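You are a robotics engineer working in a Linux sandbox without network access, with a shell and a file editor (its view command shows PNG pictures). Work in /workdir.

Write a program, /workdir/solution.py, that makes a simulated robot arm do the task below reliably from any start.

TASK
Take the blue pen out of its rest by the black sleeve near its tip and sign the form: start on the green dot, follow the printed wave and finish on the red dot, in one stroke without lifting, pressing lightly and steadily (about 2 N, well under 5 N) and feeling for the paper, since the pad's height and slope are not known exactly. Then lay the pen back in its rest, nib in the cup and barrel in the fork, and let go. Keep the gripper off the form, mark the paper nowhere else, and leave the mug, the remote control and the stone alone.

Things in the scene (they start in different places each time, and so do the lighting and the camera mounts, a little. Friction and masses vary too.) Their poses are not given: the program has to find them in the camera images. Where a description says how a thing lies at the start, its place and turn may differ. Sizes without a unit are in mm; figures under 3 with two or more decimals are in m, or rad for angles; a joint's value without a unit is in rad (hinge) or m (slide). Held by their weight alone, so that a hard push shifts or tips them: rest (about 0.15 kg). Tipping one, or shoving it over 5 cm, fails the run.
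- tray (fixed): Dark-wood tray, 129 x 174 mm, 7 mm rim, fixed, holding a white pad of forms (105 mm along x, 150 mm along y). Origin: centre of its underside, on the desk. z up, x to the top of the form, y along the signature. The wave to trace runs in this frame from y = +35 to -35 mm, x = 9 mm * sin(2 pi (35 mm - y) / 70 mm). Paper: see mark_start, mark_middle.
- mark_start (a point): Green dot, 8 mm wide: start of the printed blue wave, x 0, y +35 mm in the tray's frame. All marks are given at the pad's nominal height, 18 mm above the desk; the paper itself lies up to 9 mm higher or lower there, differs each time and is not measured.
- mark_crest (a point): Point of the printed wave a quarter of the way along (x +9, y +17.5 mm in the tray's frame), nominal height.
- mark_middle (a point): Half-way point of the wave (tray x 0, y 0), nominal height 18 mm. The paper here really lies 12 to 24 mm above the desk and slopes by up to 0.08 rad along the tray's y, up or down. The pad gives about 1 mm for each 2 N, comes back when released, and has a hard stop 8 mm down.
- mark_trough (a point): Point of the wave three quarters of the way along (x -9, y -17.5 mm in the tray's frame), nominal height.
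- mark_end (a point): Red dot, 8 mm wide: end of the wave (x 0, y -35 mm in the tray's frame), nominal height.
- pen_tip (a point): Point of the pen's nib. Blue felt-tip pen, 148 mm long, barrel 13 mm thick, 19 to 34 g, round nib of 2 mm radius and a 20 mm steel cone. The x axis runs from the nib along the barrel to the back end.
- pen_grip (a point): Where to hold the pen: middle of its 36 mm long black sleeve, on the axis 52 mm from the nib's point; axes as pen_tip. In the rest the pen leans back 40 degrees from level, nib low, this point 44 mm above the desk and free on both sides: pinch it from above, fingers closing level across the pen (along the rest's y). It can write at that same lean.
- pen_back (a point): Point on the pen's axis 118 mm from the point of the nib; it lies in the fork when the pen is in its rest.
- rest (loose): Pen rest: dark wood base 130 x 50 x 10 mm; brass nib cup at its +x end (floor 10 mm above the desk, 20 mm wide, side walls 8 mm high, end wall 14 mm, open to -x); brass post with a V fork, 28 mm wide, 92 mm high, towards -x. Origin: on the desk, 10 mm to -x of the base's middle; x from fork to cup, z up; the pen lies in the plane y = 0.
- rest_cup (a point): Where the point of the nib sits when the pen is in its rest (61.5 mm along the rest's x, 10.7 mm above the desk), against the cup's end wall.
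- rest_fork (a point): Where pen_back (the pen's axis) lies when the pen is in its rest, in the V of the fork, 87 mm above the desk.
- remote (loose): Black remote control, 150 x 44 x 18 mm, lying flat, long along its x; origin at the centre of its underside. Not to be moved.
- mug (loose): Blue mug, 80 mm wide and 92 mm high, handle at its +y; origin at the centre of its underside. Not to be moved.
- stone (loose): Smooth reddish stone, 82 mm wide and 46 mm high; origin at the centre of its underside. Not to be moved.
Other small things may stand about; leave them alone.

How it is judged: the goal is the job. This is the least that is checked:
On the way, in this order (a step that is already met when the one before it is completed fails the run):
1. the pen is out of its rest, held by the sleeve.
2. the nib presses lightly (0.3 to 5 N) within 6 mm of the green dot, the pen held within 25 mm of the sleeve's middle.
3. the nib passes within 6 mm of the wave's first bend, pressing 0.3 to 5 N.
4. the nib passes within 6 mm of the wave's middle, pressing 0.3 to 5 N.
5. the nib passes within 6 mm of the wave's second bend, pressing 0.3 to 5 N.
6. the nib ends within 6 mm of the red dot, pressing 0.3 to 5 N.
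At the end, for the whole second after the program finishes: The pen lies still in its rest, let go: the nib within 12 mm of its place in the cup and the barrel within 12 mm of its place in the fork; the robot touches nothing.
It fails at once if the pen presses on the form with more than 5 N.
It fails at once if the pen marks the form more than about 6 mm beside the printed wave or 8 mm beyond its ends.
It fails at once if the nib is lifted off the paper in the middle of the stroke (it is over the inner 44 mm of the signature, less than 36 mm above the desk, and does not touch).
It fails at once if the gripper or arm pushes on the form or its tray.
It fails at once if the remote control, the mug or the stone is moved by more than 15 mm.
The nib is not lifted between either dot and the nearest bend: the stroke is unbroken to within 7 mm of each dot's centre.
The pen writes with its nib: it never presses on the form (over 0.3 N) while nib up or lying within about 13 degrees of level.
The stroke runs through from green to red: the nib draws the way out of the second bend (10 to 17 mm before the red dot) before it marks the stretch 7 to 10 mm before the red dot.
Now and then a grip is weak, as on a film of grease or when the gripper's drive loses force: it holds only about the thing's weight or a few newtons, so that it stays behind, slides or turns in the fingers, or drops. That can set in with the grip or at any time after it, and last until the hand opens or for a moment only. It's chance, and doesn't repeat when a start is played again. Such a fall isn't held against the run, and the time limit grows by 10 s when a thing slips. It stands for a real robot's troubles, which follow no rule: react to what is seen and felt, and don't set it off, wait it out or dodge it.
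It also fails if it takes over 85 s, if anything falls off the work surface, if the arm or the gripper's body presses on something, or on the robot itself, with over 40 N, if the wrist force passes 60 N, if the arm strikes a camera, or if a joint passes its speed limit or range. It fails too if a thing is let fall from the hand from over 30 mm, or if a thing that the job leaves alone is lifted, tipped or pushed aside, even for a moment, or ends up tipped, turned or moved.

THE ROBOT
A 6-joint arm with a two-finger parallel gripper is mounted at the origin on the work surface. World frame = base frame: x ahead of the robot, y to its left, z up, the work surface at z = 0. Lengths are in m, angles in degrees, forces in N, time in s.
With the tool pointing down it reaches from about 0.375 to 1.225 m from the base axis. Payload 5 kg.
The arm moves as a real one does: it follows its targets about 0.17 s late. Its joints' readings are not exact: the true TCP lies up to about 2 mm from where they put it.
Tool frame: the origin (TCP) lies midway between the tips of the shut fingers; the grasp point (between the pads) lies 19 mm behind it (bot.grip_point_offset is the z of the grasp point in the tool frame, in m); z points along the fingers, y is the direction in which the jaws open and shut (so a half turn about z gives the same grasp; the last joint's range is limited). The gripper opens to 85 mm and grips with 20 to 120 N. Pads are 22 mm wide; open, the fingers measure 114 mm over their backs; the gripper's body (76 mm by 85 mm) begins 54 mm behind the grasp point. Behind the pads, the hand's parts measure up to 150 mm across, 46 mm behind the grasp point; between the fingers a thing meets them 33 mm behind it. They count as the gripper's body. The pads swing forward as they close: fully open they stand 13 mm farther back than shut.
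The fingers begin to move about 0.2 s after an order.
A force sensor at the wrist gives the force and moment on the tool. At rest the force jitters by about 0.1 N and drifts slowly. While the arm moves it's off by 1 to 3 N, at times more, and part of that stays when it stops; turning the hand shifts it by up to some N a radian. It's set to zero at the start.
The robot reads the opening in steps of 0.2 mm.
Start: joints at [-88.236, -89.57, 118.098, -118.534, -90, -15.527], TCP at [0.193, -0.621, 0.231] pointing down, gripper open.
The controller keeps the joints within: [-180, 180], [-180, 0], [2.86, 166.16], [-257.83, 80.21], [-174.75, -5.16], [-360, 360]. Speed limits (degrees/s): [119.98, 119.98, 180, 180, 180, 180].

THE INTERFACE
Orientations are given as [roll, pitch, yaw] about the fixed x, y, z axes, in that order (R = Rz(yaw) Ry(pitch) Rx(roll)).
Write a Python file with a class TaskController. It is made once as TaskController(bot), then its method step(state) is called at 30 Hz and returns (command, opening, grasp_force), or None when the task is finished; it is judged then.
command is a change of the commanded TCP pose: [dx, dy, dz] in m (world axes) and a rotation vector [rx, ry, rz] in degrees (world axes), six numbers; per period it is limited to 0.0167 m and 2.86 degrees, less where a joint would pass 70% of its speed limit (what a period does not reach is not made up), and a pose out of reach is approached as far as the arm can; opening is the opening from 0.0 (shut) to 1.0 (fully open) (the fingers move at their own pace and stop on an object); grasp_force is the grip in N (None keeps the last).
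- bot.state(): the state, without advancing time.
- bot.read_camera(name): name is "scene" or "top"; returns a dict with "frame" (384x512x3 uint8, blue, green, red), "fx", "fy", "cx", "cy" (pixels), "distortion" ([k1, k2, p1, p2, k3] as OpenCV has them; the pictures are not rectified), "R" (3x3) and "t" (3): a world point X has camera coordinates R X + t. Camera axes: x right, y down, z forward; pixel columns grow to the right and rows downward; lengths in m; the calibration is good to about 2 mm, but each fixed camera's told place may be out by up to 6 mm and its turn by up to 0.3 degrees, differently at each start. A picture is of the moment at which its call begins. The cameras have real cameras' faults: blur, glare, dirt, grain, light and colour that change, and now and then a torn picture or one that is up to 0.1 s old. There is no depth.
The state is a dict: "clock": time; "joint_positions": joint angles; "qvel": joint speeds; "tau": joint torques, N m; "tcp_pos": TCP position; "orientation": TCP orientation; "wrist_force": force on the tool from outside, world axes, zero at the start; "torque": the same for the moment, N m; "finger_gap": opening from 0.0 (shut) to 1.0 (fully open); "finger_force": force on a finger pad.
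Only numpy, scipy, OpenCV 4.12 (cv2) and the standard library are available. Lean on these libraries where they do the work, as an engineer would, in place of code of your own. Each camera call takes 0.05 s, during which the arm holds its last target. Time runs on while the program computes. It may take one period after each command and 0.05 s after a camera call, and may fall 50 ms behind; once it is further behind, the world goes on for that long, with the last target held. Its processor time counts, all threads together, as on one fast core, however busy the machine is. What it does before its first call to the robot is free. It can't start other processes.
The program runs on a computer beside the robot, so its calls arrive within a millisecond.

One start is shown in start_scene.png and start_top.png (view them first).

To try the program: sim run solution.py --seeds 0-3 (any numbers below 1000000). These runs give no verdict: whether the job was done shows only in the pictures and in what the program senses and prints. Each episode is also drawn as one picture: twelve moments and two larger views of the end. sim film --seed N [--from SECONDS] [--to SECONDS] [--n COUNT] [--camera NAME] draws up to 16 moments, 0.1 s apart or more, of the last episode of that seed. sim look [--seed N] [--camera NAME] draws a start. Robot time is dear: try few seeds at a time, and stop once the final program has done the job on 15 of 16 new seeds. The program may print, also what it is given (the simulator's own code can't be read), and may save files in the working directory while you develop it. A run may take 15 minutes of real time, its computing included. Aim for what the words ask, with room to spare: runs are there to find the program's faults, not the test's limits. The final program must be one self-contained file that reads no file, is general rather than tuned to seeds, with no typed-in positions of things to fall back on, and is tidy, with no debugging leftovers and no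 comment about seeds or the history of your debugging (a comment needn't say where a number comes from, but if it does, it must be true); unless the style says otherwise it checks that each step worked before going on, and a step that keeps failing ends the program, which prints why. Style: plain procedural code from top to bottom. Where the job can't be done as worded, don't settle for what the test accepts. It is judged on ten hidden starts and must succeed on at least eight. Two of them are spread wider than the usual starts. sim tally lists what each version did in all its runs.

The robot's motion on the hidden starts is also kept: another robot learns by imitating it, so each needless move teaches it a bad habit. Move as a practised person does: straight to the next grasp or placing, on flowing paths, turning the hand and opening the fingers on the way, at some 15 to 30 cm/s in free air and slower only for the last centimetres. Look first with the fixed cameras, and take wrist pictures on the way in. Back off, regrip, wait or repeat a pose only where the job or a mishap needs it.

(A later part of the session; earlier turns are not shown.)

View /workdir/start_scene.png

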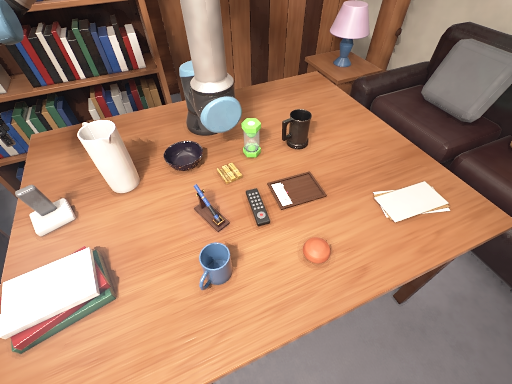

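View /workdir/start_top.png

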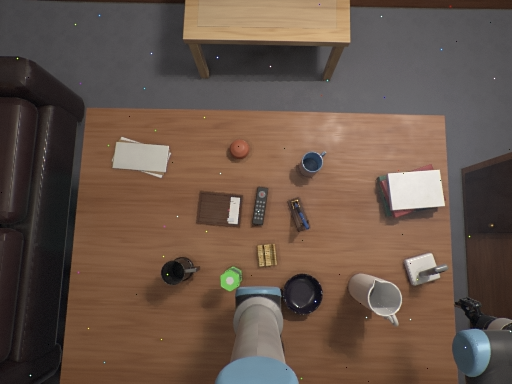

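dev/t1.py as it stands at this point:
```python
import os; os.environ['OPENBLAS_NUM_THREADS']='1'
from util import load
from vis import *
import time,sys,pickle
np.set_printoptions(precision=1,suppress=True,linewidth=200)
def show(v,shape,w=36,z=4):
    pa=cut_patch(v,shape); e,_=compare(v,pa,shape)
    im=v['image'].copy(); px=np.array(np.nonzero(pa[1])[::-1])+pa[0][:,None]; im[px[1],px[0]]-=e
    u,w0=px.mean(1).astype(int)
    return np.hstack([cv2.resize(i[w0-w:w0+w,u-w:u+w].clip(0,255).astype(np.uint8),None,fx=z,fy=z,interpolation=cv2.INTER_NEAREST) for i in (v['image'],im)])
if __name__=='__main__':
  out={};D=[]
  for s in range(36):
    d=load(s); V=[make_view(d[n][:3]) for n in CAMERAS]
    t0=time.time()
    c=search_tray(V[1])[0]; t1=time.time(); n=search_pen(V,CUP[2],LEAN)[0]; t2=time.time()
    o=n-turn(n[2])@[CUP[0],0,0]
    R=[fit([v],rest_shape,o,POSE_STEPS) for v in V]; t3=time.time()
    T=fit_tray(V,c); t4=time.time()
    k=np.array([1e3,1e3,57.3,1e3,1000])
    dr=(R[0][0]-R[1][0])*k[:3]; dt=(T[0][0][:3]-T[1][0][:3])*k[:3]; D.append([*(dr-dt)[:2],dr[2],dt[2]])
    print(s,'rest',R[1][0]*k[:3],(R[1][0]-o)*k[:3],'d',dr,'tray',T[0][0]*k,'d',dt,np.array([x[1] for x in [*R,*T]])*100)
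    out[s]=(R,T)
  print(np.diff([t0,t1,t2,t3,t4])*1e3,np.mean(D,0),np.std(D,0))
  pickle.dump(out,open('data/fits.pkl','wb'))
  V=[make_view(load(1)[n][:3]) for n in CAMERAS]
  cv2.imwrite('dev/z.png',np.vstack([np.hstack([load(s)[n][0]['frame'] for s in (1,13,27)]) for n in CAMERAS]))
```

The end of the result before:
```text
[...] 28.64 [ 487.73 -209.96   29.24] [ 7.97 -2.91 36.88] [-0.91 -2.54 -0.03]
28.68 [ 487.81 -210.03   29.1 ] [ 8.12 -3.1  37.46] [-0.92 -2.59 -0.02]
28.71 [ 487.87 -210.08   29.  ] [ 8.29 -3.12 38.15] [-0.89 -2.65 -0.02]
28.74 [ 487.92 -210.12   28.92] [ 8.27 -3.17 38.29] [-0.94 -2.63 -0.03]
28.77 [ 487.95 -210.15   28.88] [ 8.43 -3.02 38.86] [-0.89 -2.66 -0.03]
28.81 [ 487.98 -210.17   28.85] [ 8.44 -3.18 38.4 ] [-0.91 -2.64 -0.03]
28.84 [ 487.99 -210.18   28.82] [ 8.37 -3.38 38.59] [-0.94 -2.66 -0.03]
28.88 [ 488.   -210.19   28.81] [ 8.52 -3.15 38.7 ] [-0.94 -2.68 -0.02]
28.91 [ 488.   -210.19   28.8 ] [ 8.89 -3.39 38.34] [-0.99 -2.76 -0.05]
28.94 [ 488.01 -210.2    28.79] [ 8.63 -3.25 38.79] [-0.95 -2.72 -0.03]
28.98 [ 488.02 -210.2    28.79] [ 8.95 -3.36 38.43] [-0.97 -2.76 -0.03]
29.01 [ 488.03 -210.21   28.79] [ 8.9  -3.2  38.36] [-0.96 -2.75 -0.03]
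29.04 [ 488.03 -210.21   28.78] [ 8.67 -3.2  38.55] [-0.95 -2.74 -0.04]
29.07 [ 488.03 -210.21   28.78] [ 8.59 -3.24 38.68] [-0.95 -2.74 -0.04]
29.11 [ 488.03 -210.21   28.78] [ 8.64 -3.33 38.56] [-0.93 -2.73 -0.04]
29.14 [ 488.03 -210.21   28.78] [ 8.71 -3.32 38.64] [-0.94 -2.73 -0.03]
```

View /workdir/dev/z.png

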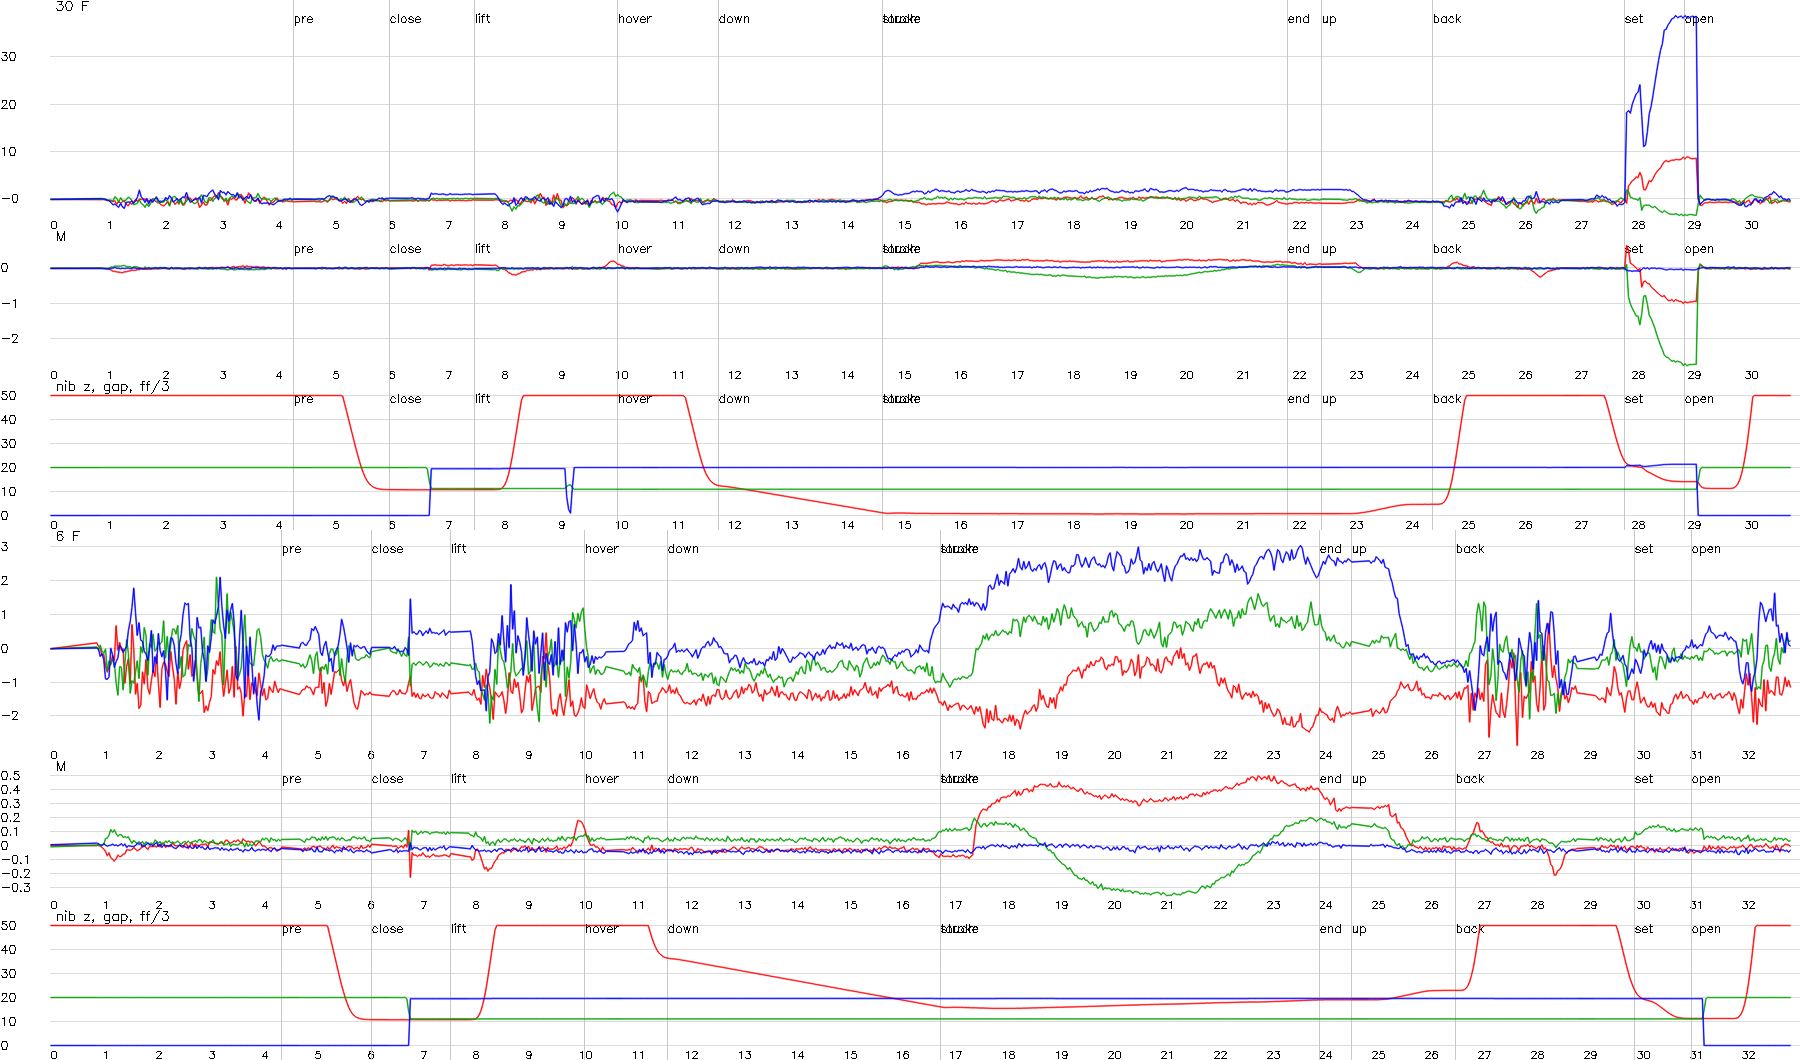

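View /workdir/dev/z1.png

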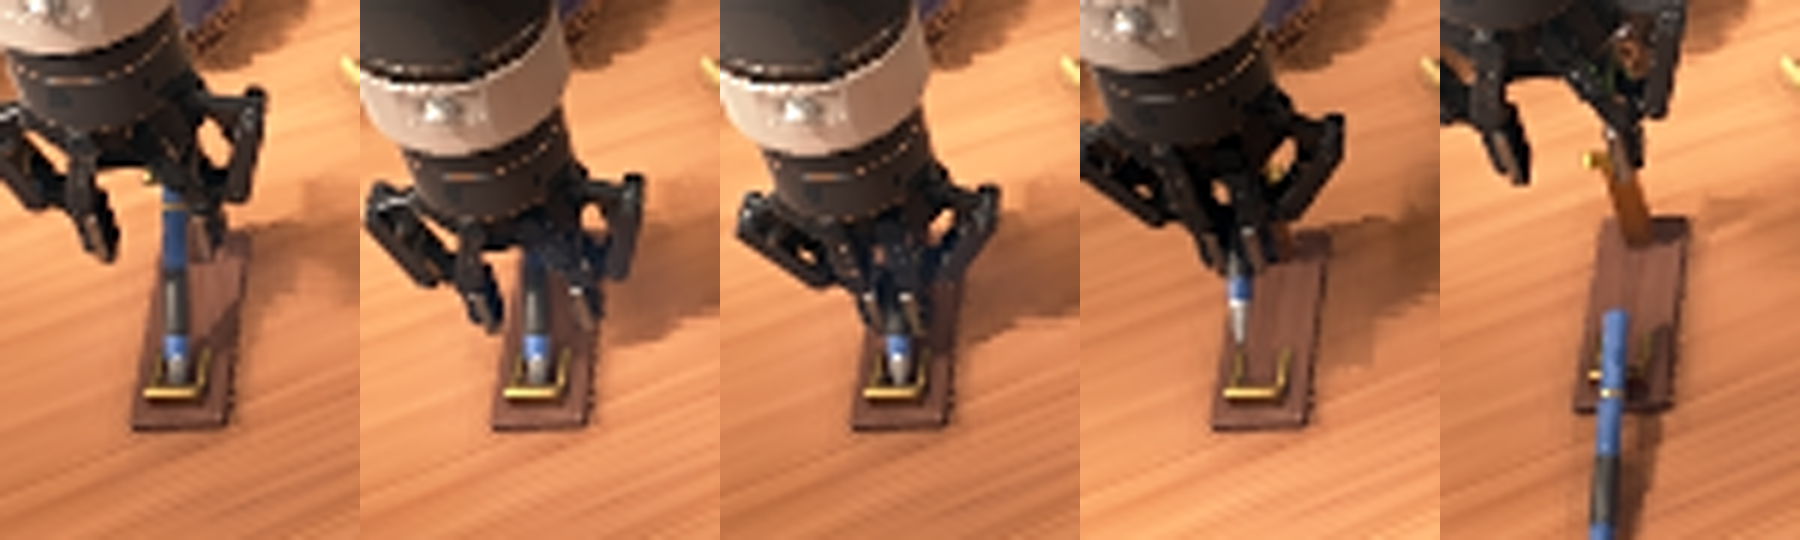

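```bash
cd /workdir; cat > dev/cap.py <<'E'
from t1 import *
a=np.linspace(0,2*np.pi,20,endpoint=False)
def cap(c,r): return [('cap',np.c_[r*np.cos(a),r*np.sin(a),0*a]+c,np.zeros(3),None)]
for H in (.36,.385):
  for s in (0,1,8,30,6,34,32):
    L=load(s,'r'); out=[]
    for k in ('pre','open','hover','end','final'):
        st,c=L['pics'][k]; v=make_view(c['top'])
        p,q,col=fit([v],lambda p:cap(st['tcp_pos']+[p[0],p[1],H],p[2]),[0,0,.046],[.0003]*3,rounds=25)
        out.append(np.r_[p*1e3,q*100])
    print(H,s,*out)
E
python3 dev/cap.py
```

```text
0.36 0 [-3.4 10.3 42.9 96.7] [-3.3 10.2 43.  96.8] [-1.  -2.4 41.8 95.7] [-1.1 -0.7 41.9 92.3] [-4.1 10.7 43.1 96.6]
0.36 1 [-10.1  -0.5  42.2  96.8] [-10.    0.6  42.2  97.1] [-0.4  8.5 50.4 81.9] [-7.9 15.7 42.8 88.9] [-10.   -1.3  42.1  96.8]
0.36 8 [-5.7  6.6 41.6 93.8] [-5.7  5.9 41.7 96.3] [ -3.3 -13.1  43.2  95.3] [ -3.  -10.3  43.8  96.5] [-5.8  7.  41.1 93.8]
0.36 30 [-6.7  4.8 41.  97.1] [-6.6  4.5 41.2 96.9] [ -7.  -13.7  44.   95.1] [-6.9 -9.5 44.3 94.9] [-6.4  5.4 40.8 97.2]
0.36 6 [-8.4  7.1 42.1 94.8] [-6.9  6.1 42.7 95.4] [-8.  -7.2 43.  94.2] [-5.5 -5.5 45.  87.6] [-8.9  8.3 42.  95.2]
0.36 34 [-6.3  2.8 41.  95. ] [-5.6  2.4 41.3 94.8] [ -1.8 -14.9  44.1  94.8] [ -1.8 -10.7  44.8  90.4] [-6.4  3.4 40.6 95.3]
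0.36 32 [-6.4  8.  41.9 96.2] [-6.6  8.3 41.9 96.6] [-5.5 16.  42.7 94.6] [-4.7 18.  43.  96.6] [-6.1  7.5 41.8 96.2]
0.385 0 [-9.2 16.3 41.4 96.9] [-8.6 15.5 41.8 96.8] [-3.2 -9.4 40.3 96. ] [-2.8 -5.6 40.4 92.4] [-10.3  17.3  41.4  96.7]
0.385 1 [-11.1  -8.5  40.6  97. ] [-10.9  -7.   40.9  97.2] [-2.3 10.7 48.8 81.8] [-10.1  19.6  41.4  88.9] [-11.2 -10.   40.4  97.2]
0.385 8 [-7.5 16.4 40.2 93.8] [-7.3 14.9 40.4 96.3] [ -4.3 -21.   41.7  95.3] [ -4.2 -16.   42.5  96.6] [-7.6 17.5 39.6 94. ]
0.385 30 [-8.3 10.8 39.7 97. ] [-8.1 10.  40.  97.1] [ -8.5 -20.8  42.3  95.4] [ -7.9 -14.   43.   94.9] [-8.2 11.8 39.3 97.3]
0.385 6 [-10.9  13.2  40.7  94.8] [-9.2 11.9 41.5 95.2] [ -9.3 -13.9  41.4  94.3] [-6.2 -9.9 43.8 87.6] [-11.6  14.8  40.6  95.2]
0.385 34 [-10.2   8.7  39.6  95.1] [-9.2  7.9 40.  95. ] [ -1.9 -21.8  42.6  94.9] [ -1.8 -15.4  43.6  90.5] [-10.7   9.9  39.2  95.4]
0.385 32 [-9.4  4.4 40.5 96.4] [-9.2  4.9 40.6 96.6] [-8.7 20.2 41.3 94.6] [-7.8 24.1 41.6 96.7] [-9.3  3.8 40.1 96.6]
```

```bash
cd /workdir; cat > dev/cap.py <<'E'
from t1 import *
a=np.linspace(0,2*np.pi,24,endpoint=False)
ring=lambda r,z:np.c_[r*np.cos(a),r*np.sin(a),0*a+z]*MM
def cap(c,r=44.5,H=330,dh=8,dr=5): return [('side',np.r_[ring(r,H-dh),ring(r,H+dh)]+c,np.zeros(3),None),('cap',ring(r-dr,H+dh+4)+c,np.zeros(3),None)]
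rows=[]
for s in (0,1,8,30,6,34,32):
    L=load(s,'r'); out=[];r=[]
    for k in ('open','hover','end'):
        st,c=L['pics'][k]; v=make_view(c['top'])
        f=lambda p:cap(st['tcp_pos']+[p[0],p[1],0],p[2]*1e3,330,p[3]*1e3,p[4]*1e3)
        p,q,col=fit([v],f,[0,0,.044,.008,.005],[.0003]*5,rounds=25)
        out.append(np.r_[p*1e3,q*100]); r.append(show(v,f(p),28,5))
    print(s,*out); rows.append(np.hstack(r))
cv2.imwrite('dev/z.png',np.vstack(rows[:5]))
E
python3 dev/cap.py
```

View /workdir/dev/z.png

```text
0 [ 2.5  3.8 45.3 -5.8  3.1 97.3] [ 1.1  2.8 44.7  9.4  2.6 95.5] [ 1.4  5.3 46.8  0.9  4.2 90.1]
1 [-9.   7.9 45.8  5.1  2.9 97.2] [ 0.2  6.4 49.9 23.1 15.7 83.3] [-5.6 11.1 45.7 -5.4  4.7 92.3]
8 [-4.1 -4.1 45.9 -0.   4.  95.8] [-2.6 -4.1 47.  -3.3  3.6 96. ] [-2.1 -3.7 45.9 -7.2  2.5 97. ]
30 [-5.1 -1.8 45.1  1.5  4.7 97.5] [-6.8 -5.7 46.1 -5.6  3.8 96. ] [-6.5 -4.9 46.  -5.8  4.5 95.3]
6 [-4.1 -0.2 45.1 -0.9  4.7 95.8] [-7.1 -0.6 45.1  5.2  4.4 95.5] [-5.6 -1.  46.6  0.7  5.2 89.2]
34 [-2.  -3.5 43.9  3.9  3.5 95.7] [-2.3 -6.5 46.3 -2.6  5.5 95.1] [-3.  -5.4 45.5 -6.2  4.2 91.3]
32 [-2.3 13.2 48.6 -0.4  6.1 94.2] [-1.7 11.6 46.9 -4.2  4.1 95.3] [-1.5 11.  45.7 -4.6  2.7 96.2]
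```

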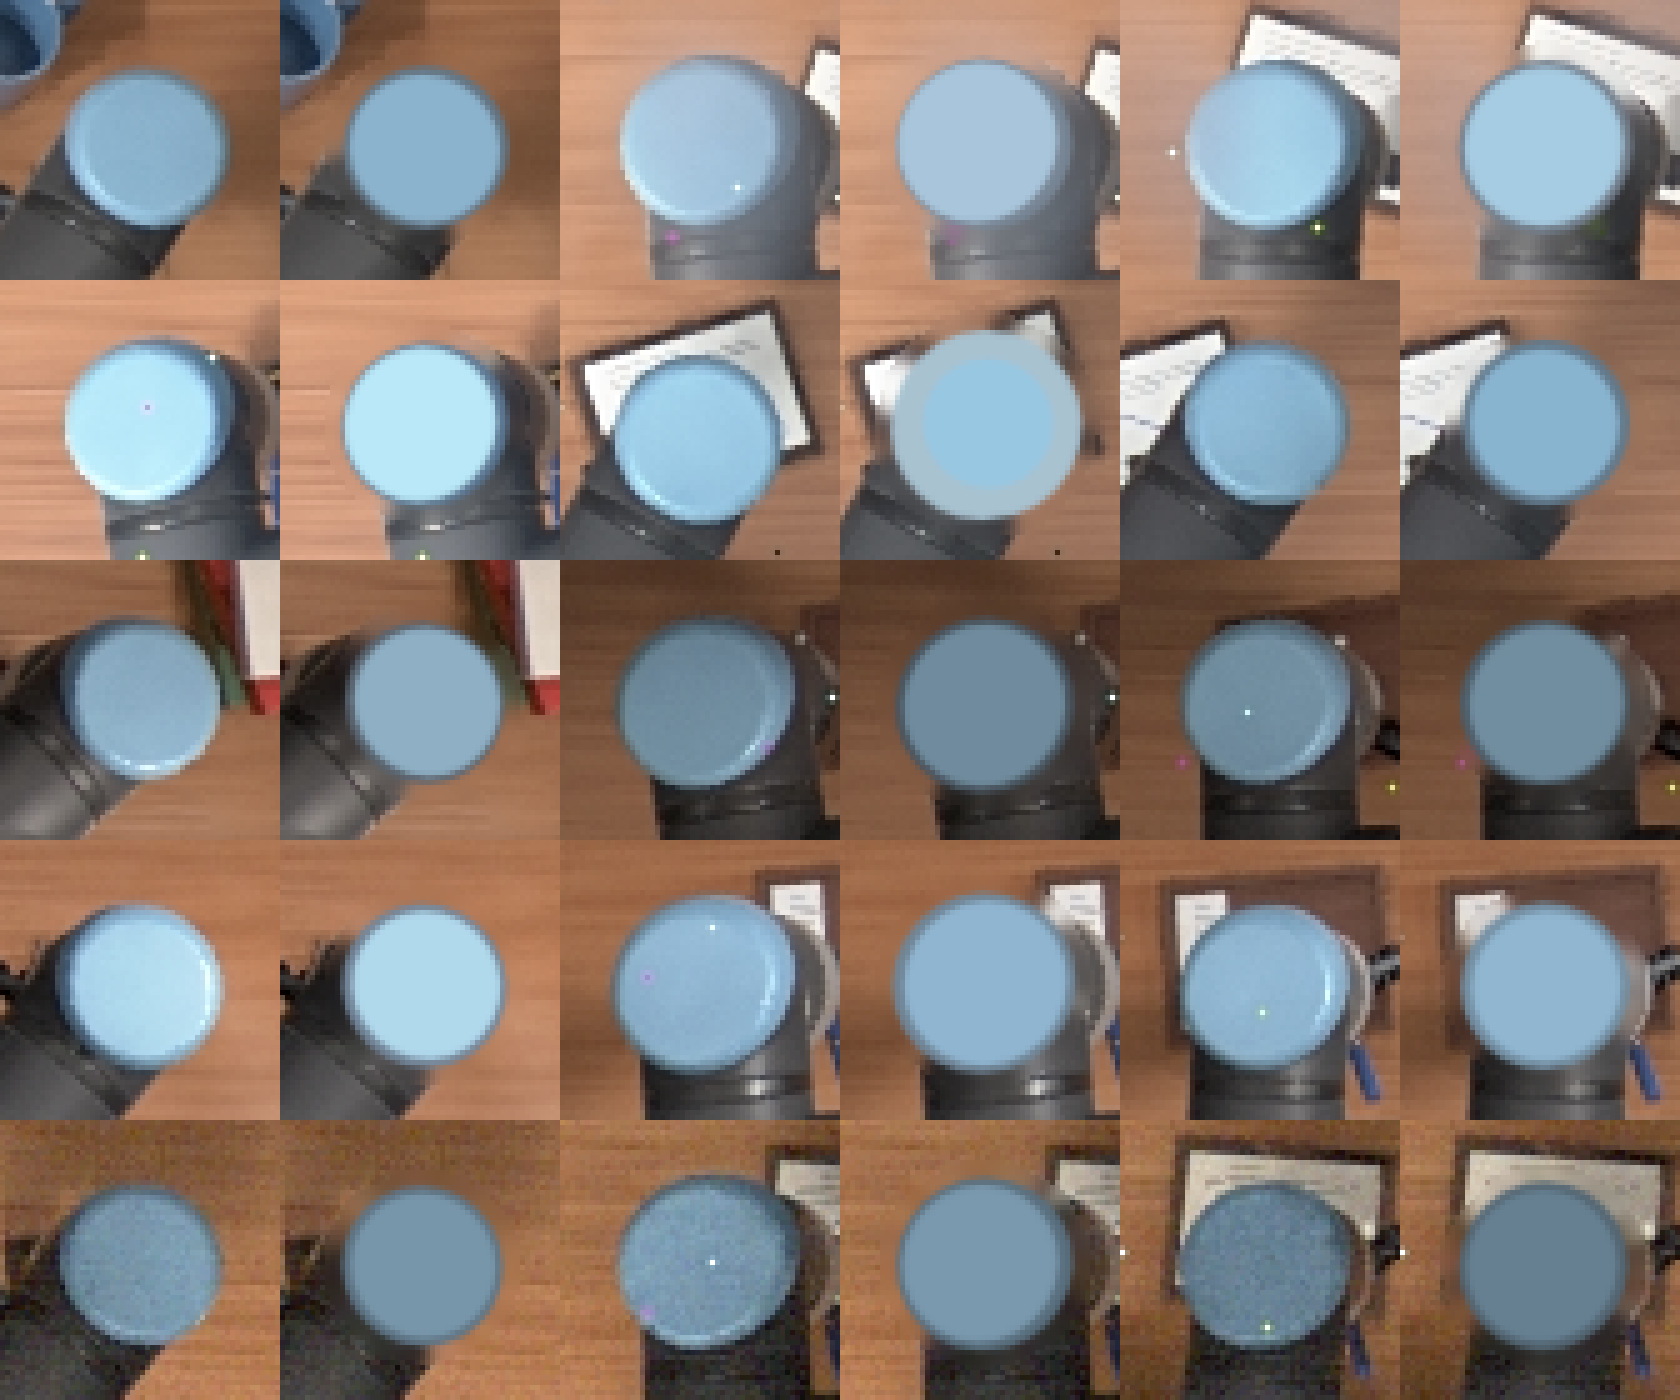

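```bash
cd /workdir; cat > dev/cap.py <<'E'
from t1 import *
import glob
a=np.linspace(0,2*np.pi,20,endpoint=False)
def ring(r,z,slant=0): return np.c_[r*np.cos(a),r*np.sin(a),z+slant*r*np.cos(a)]*MM
def solid(n,*p): return [(n,np.vstack(p),np.zeros(3),None)]
def optimise(items,build,g,H=0,its=10,reg=3):
    g=np.array(g,float); P=[np.zeros(2) for _ in items]
    for it in range(its):
        sh=lambda g,i,p: placed(build(g),i[1]+[p[0],p[1],0],i[2])
        R=[fit([i[0]],lambda p:sh(g,i,p),p,[.0003]*2) for i,p in zip(items,P)]; P=[r[0] for r in R]
        PA=[cut_patch(i[0],sh(g,i,p)) for i,p in zip(items,P)]
        res=lambda g: np.concatenate([compare(i[0],pa,sh(g,i,p))[0].ravel()/(pa[2]-pa[3]).std() for i,p,pa in zip(items,P,PA)])
        r=res(g); w=1/np.hypot(1,r); J=np.array([w*(res(g+.3*e)-r)/.3 for e in np.eye(len(g))])
        g-=1.3*np.linalg.solve(J@J.T+reg*np.eye(len(g)),J@(w*r))
    print((r**2).mean(),g); return g,R,[sh(g,i,p) for i,p in zip(items,P)]
def handR(st): return Rotation.from_euler('xyz',st['orientation'],degrees=True).as_matrix()@np.diag([1.,-1,-1])
if __name__=='__main__':
  seeds=(0,1,8,30,6,34,32); keys=('open','hover','end')
  LL=[load(s,'r') for s in seeds]
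  print([ (L['pics']['open'][0]['joint_positions'][0],L['pics']['open'][0]['tcp_pos']*1e3) for L in LL[:2]])
  rows=[]
  for cam,build,g in (('top',lambda g:solid('side',ring(g[0],g[1],g[2]/45),ring(g[3],340,g[4]/45))+solid('cap',ring(g[5],g[6],g[4]/45)),[45,325,-8,43,0,39,344]),
     ('scene',lambda g:solid('body',ring(g[0],g[1]),ring(g[0],140))+solid('steel',ring(g[2],140),ring(g[2],g[3]))+solid('wrist',ring(g[4],g[3]),ring(g[5],210)),[38,100,45,175,45,45])):
    items=[(make_view(L['pics'][k][1][cam]),L['pics'][k][0]['tcp_pos'],turn(np.radians(L['pics'][k][0]['joint_positions'][0]))) for L in LL for k in keys]
    g,R,S=optimise(items,build,g,its=15)
    for i,s in enumerate(seeds): print(s,*[np.r_[r[0]*1e3,r[1]*100] for r in R[3*i:3*i+3]])
    rows+=[np.hstack([show(items[j][0],S[j],40,4) for j in range(i,i+3)]) for i in (3,6)]
  cv2.imwrite('dev/z.png',np.vstack(rows))
E
python3 dev/cap.py
```

View /workdir/dev/z.png

```text
[(np.float64(-33.715096337107944), array([ 610.1, -197.9,   25.5])), (np.float64(11.16996435543019), array([454.2, 267.1,  25.5]))]
0.09539749476575088 [ 46.9 323.4 -24.1  45.4  -6.3  42.8 337.8]
0 [ 1.3  5.5 97.6] [ 1.8  4.  94.6] [ 1.3  4.5 90. ]
1 [-8.9  8.  96.5] [ 9.4  1.2 77.5] [-6.3 11.8 92.7]
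8 [-4.4 -2.7 95.8] [-2.6 -5.5 96.2] [-1.4 -5.1 96.6]
30 [-5.  -1.3 97.1] [-6.  -7.3 95.7] [-5.9 -6.  95. ]
6 [-4.7  1.1 96. ] [-6.7 -1.4 93.7] [-5.1 -2.  88. ]
34 [-2.  -3.3 94.9] [-2.  -7.8 93.7] [-2.2 -6.8 91.2]
32 [-3.  11.7 95.7] [-2.2 12.7 95.1] [-1.9 12.7 96.1]
0.43210193321540125 [ 34.5 102.5  36.  192.2  43.4  33.7]
0 [-26.8  -2.   83.5] [ 2.6 -5.1 81.6] [ 3.1 -4.5 82.3]
1 [ 17.5 -13.   84.2] [17.2 -5.7 62.7] [15.9 -5.6 55.9]
8 [17.5  2.  63.4] [ 23.  -15.4  78.3] [ 21.3 -12.3  66.2]
30 [13.2  3.  24.8] [17.  -8.1 58.5] [15.1 -5.6 55. ]
6 [-26.4  -2.6  87.5] [11.4 -9.  76.9] [11.9 -5.2 60.8]
34 [-23.7   4.   72.3] [10.1 -8.7 62. ] [10.2 -7.  59.1]
32 [ 8.1 -6.1 72.7] [ 3.9 -2.1 64.2] [ 4.  -0.8 71.5]
```

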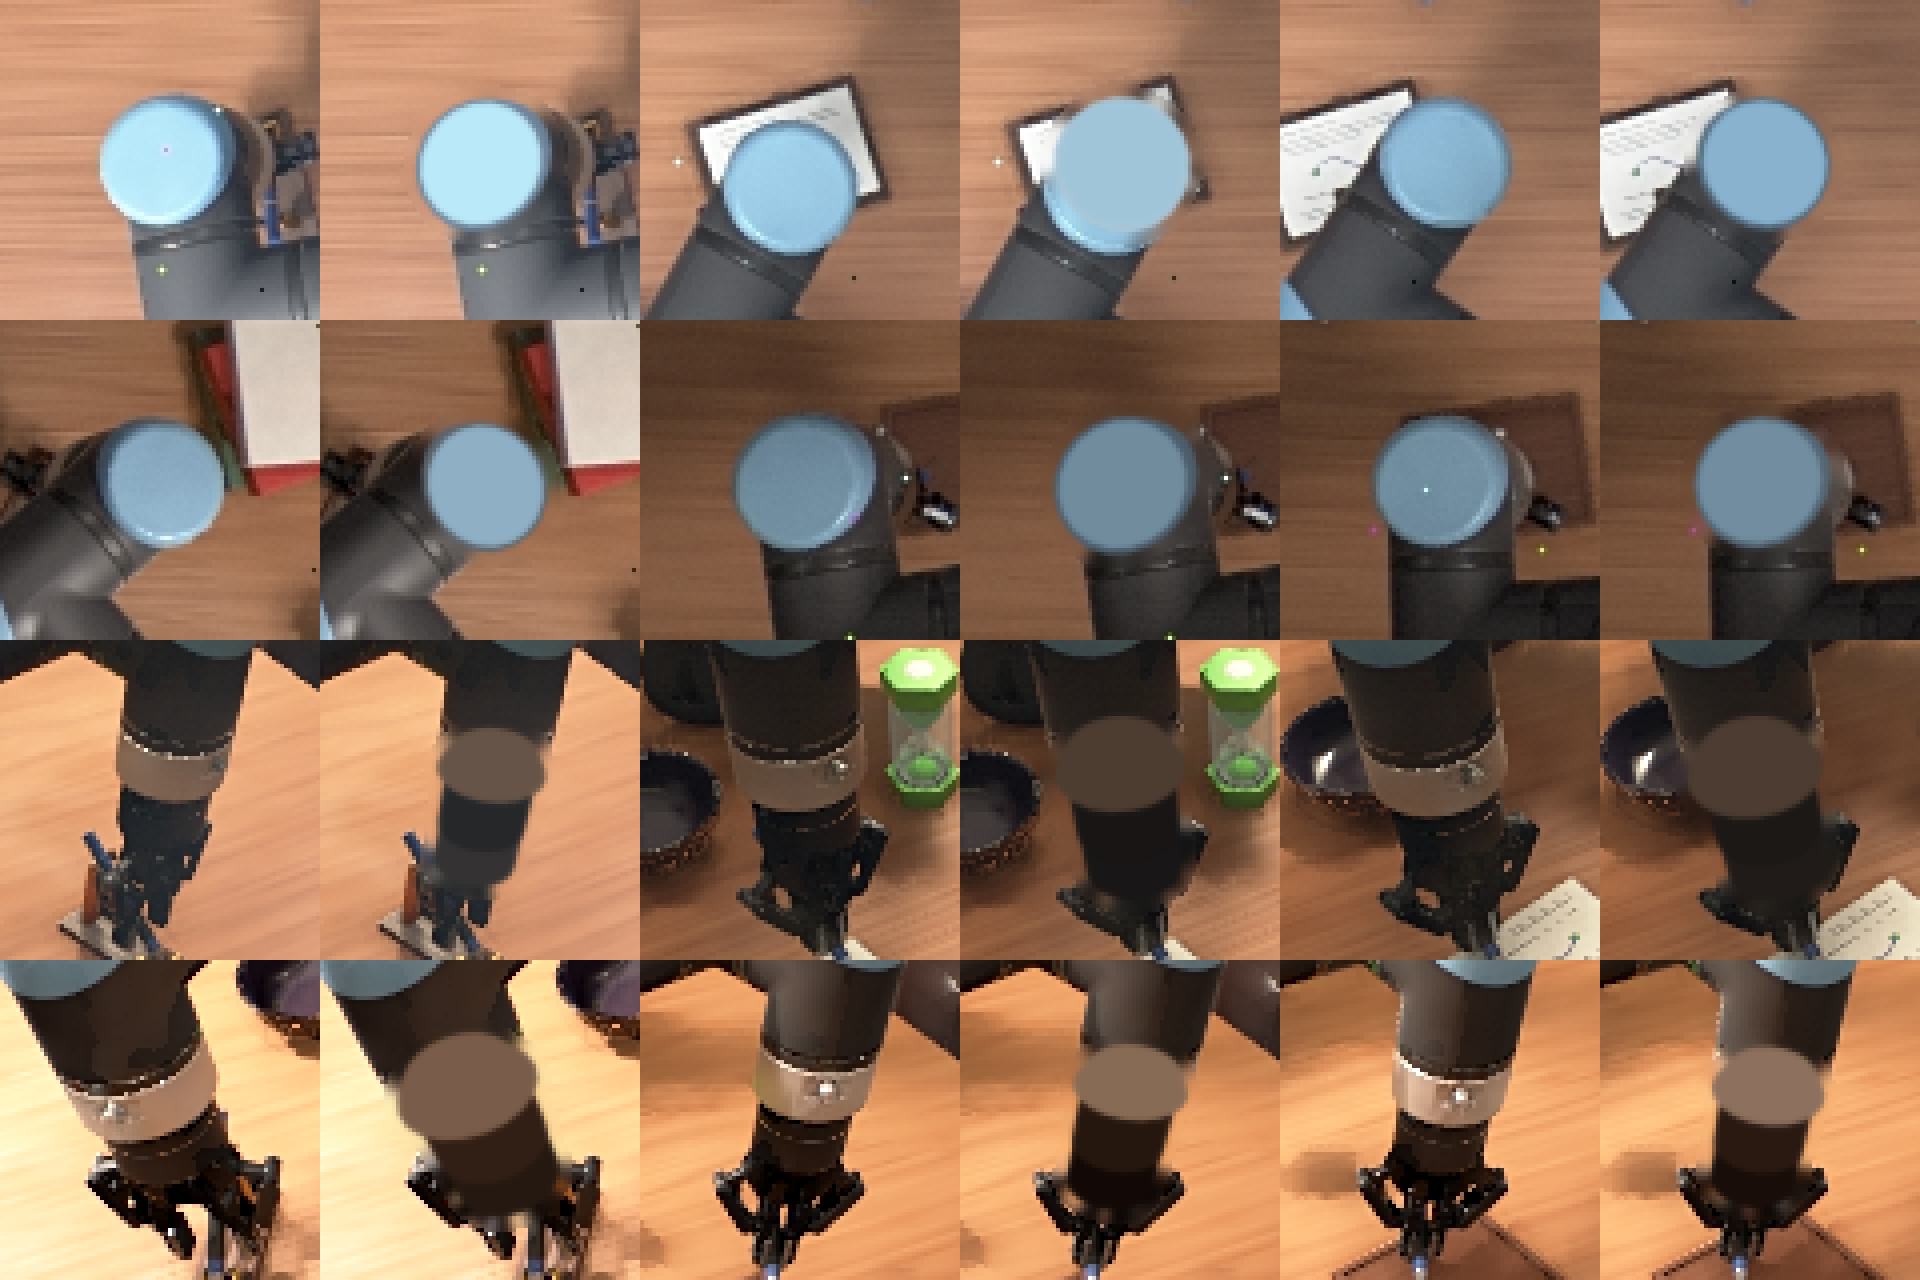

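```bash
cd /workdir; cat > dev/cap2.py <<'E'
from cap import *
def blueview(v):
    b,g,r=cv2.split(v['image']); m=((b-r)/(b+40)-.04).clip(0,.14)*1500
    return dict(v,image=cv2.merge([m]*3))
def top(g): return solid('cap',ring(g[0],g[1],g[2]/45),ring(g[3],335,g[4]/45))
def scene(g): return solid('body',ring(g[0],g[1]),ring(g[0],165))+solid('steel',ring(g[2],165),ring(g[2],g[3]))+solid('wrist',ring(g[4],g[3]),ring(g[5],240))
def hand(g):
    def wing(s):
        f=lambda w,pts:np.array([(x,s*y,z) for x in (-w,w) for y,z in pts])*MM
        return solid('hand',f(g[0],[(6,0),(g[1],0),(6,40),(g[2],40)]))+solid('hand',f(g[3],[(10,g[4]),(g[5],g[4])]),f(g[6],[(g[7],g[8]),(g[7],g[9])]),f(g[10],[(20,90)]))
    pen=placed(placed(PEN,[.052,0,0],np.eye(3)),[0,0,.0187],turn(0,LEAN))
    return wing(1)+pen+solid('hand',ring(1,g[11])*[g[12],g[13],1],ring(37.5,g[14]),ring(37.5,130))+wing(-1)
if __name__=='__main__':
  seeds=(0,1,8,30,6,34,32); keys=('open','hover','end')
  LL=[load(s,'r') for s in seeds]
  rows=[];res={}
  for cam,build,g,f in (('top',top,[46,320,-20,45,-4],blueview),('scene',scene,[38,135,45,195,45,45],lambda v:v)):
    items=[(f(make_view(L['pics'][k][1][cam])),L['pics'][k][0]['tcp_pos'],turn(np.radians(L['pics'][k][0]['joint_positions'][0]))) for L in LL for k in keys]
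    g,R,S=optimise(items,build,g,its=15); res[cam]=R
    for i,s in enumerate(seeds): print(s,*[np.r_[r[0]*1e3,r[1]*100] for r in R[3*i:3*i+3]])
    rows+=[np.hstack([show(items[j][0],S[j],40,4) for j in range(i,i+3)]) for i in (3,)]
  for i,L in enumerate(LL):
    R,T=L['fits']; print(seeds[i],*[1e3*((X[0][0][:2]-res['scene'][3*i+j][0])-(X[1][0][:2]-res['top'][3*i+j][0])) for j,X in enumerate((R,T,T))])
  items=[(make_view(L['pics'][k][1]['scene']),L['pics'][k][0]['tcp_pos'],handR(L['pics'][k][0])) for L in LL for k in ('hover','end')]
  g,R,S=optimise(items,hand,[11,13,22,15,35,35,10,60,75,90,18,73,30,40,105],its=20)
  for i,s in enumerate(seeds): print(s,*[np.r_[r[0]*1e3,r[1]*100] for r in R[2*i:2*i+2]])
  rows+=[np.hstack([show(items[j][0],S[j],40,4) for j in js]) for js in ((0,2,4),(6,8,12))]
  cv2.imwrite('dev/z.png',np.vstack(rows))
E
python3 dev/cap2.py
```

View /workdir/dev/z.png

```text
0.08772040925800614 [ 45.9 320.8 -18.7  44.4   0.1]
0 [-0.2  4.6 98.7] [ 1.  -0.1 98.8] [ 1.4 -0.2 99. ]
1 [-8.   2.5 96.7] [-5.2  9.3 96.1] [-7.4 12.3 98.6]
8 [-2.9  0.1 98.3] [-2.1 -4.9 99.4] [-2.4 -4.1 99.3]
30 [-6.6  3.2 98.6] [-8.4 -6.2 98.7] [-7.7 -4.9 97.9]
6 [-4.6  2.9 98.6] [-6.6 -3.1 98.4] [-5.5 -1.7 98.3]
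34 [-4.7  1.4 82.8] [-4.2 -6.7 91.3] [-3.8 -5.5 91.2]
32 [-4.4  8.  98.6] [-3.4 10.3 98.9] [-3.7 11.3 99.2]
0.23067594396083563 [ 37.8 105.4  45.  208.3  45.3  45.5]
0 [-17.5  -1.3  87.1] [-25.9  19.3  93.1] [-26.2  15.8  93.4]
1 [-15.2  13.8  94.4] [-13.9   3.9  87.3] [-13.    1.4  80. ]
8 [-10.3  -1.9  94.7] [-9.  12.5 87.4] [-8.  10.7 88.1]
30 [-13.6   4.5  63.3] [-14.7  17.4  77.7] [-12.3  13.4  83.6]
6 [-12.9   0.7  91.4] [-18.6  16.6  93.4] [-16.1  13.7  86.2]
34 [-13.2   1.1  58.8] [-23.3  16.4  84.4] [-21.   12.4  86.6]
32 [-22.4  11.7  92.5] [-24.5   2.8  85.4] [-22.7  -0.   86.9]
0 [6.2 4.8] [ 21.9 -18.7] [ 22.6 -15.2]
1 [ 13.4 -21.9] [15.  -1.7] [11.8  3.8]
8 [14.6  4.7] [ 13.1 -20.3] [ 11.9 -17.8]
30 [12.8  2.1] [ 15.2 -21.7] [ 13.6 -16.4]
6 [8.4 5.3] [ 14.9 -16.8] [ 13.6 -12.4]
34 [9.  2.6] [ 18.8 -18.6] [ 16.9 -13.5]
32 [ 12.4 -11.6] [22.1 -3. ] [20.1  0.9]
0.22212547640625988 [  7.   12.6  22.4  11.   47.2  34.4  12.3  60.7  88.   95.   11.5  65.4  14.8  38.5 131.7]
0 [-5.7  2.8 91.4] [-6.5  2.1 90.6]
1 [ 6.6 -1.8 89.1] [ 7.1 -1.6 88.9]
8 [11.1 -5.2 90.7] [11.1 -4.6 88.4]
30 [ 6.5  0.6 86.8] [ 7.3  0.1 80.8]
6 [ 0.8  0.8 87.5] [ 2.9  0.4 86.2]
34 [-1.4  1.2 90.1] [ 0.8 -0.1 87.5]
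32 [-4.5  0.3 88.3] [-4.  -0.2 87.6]
```

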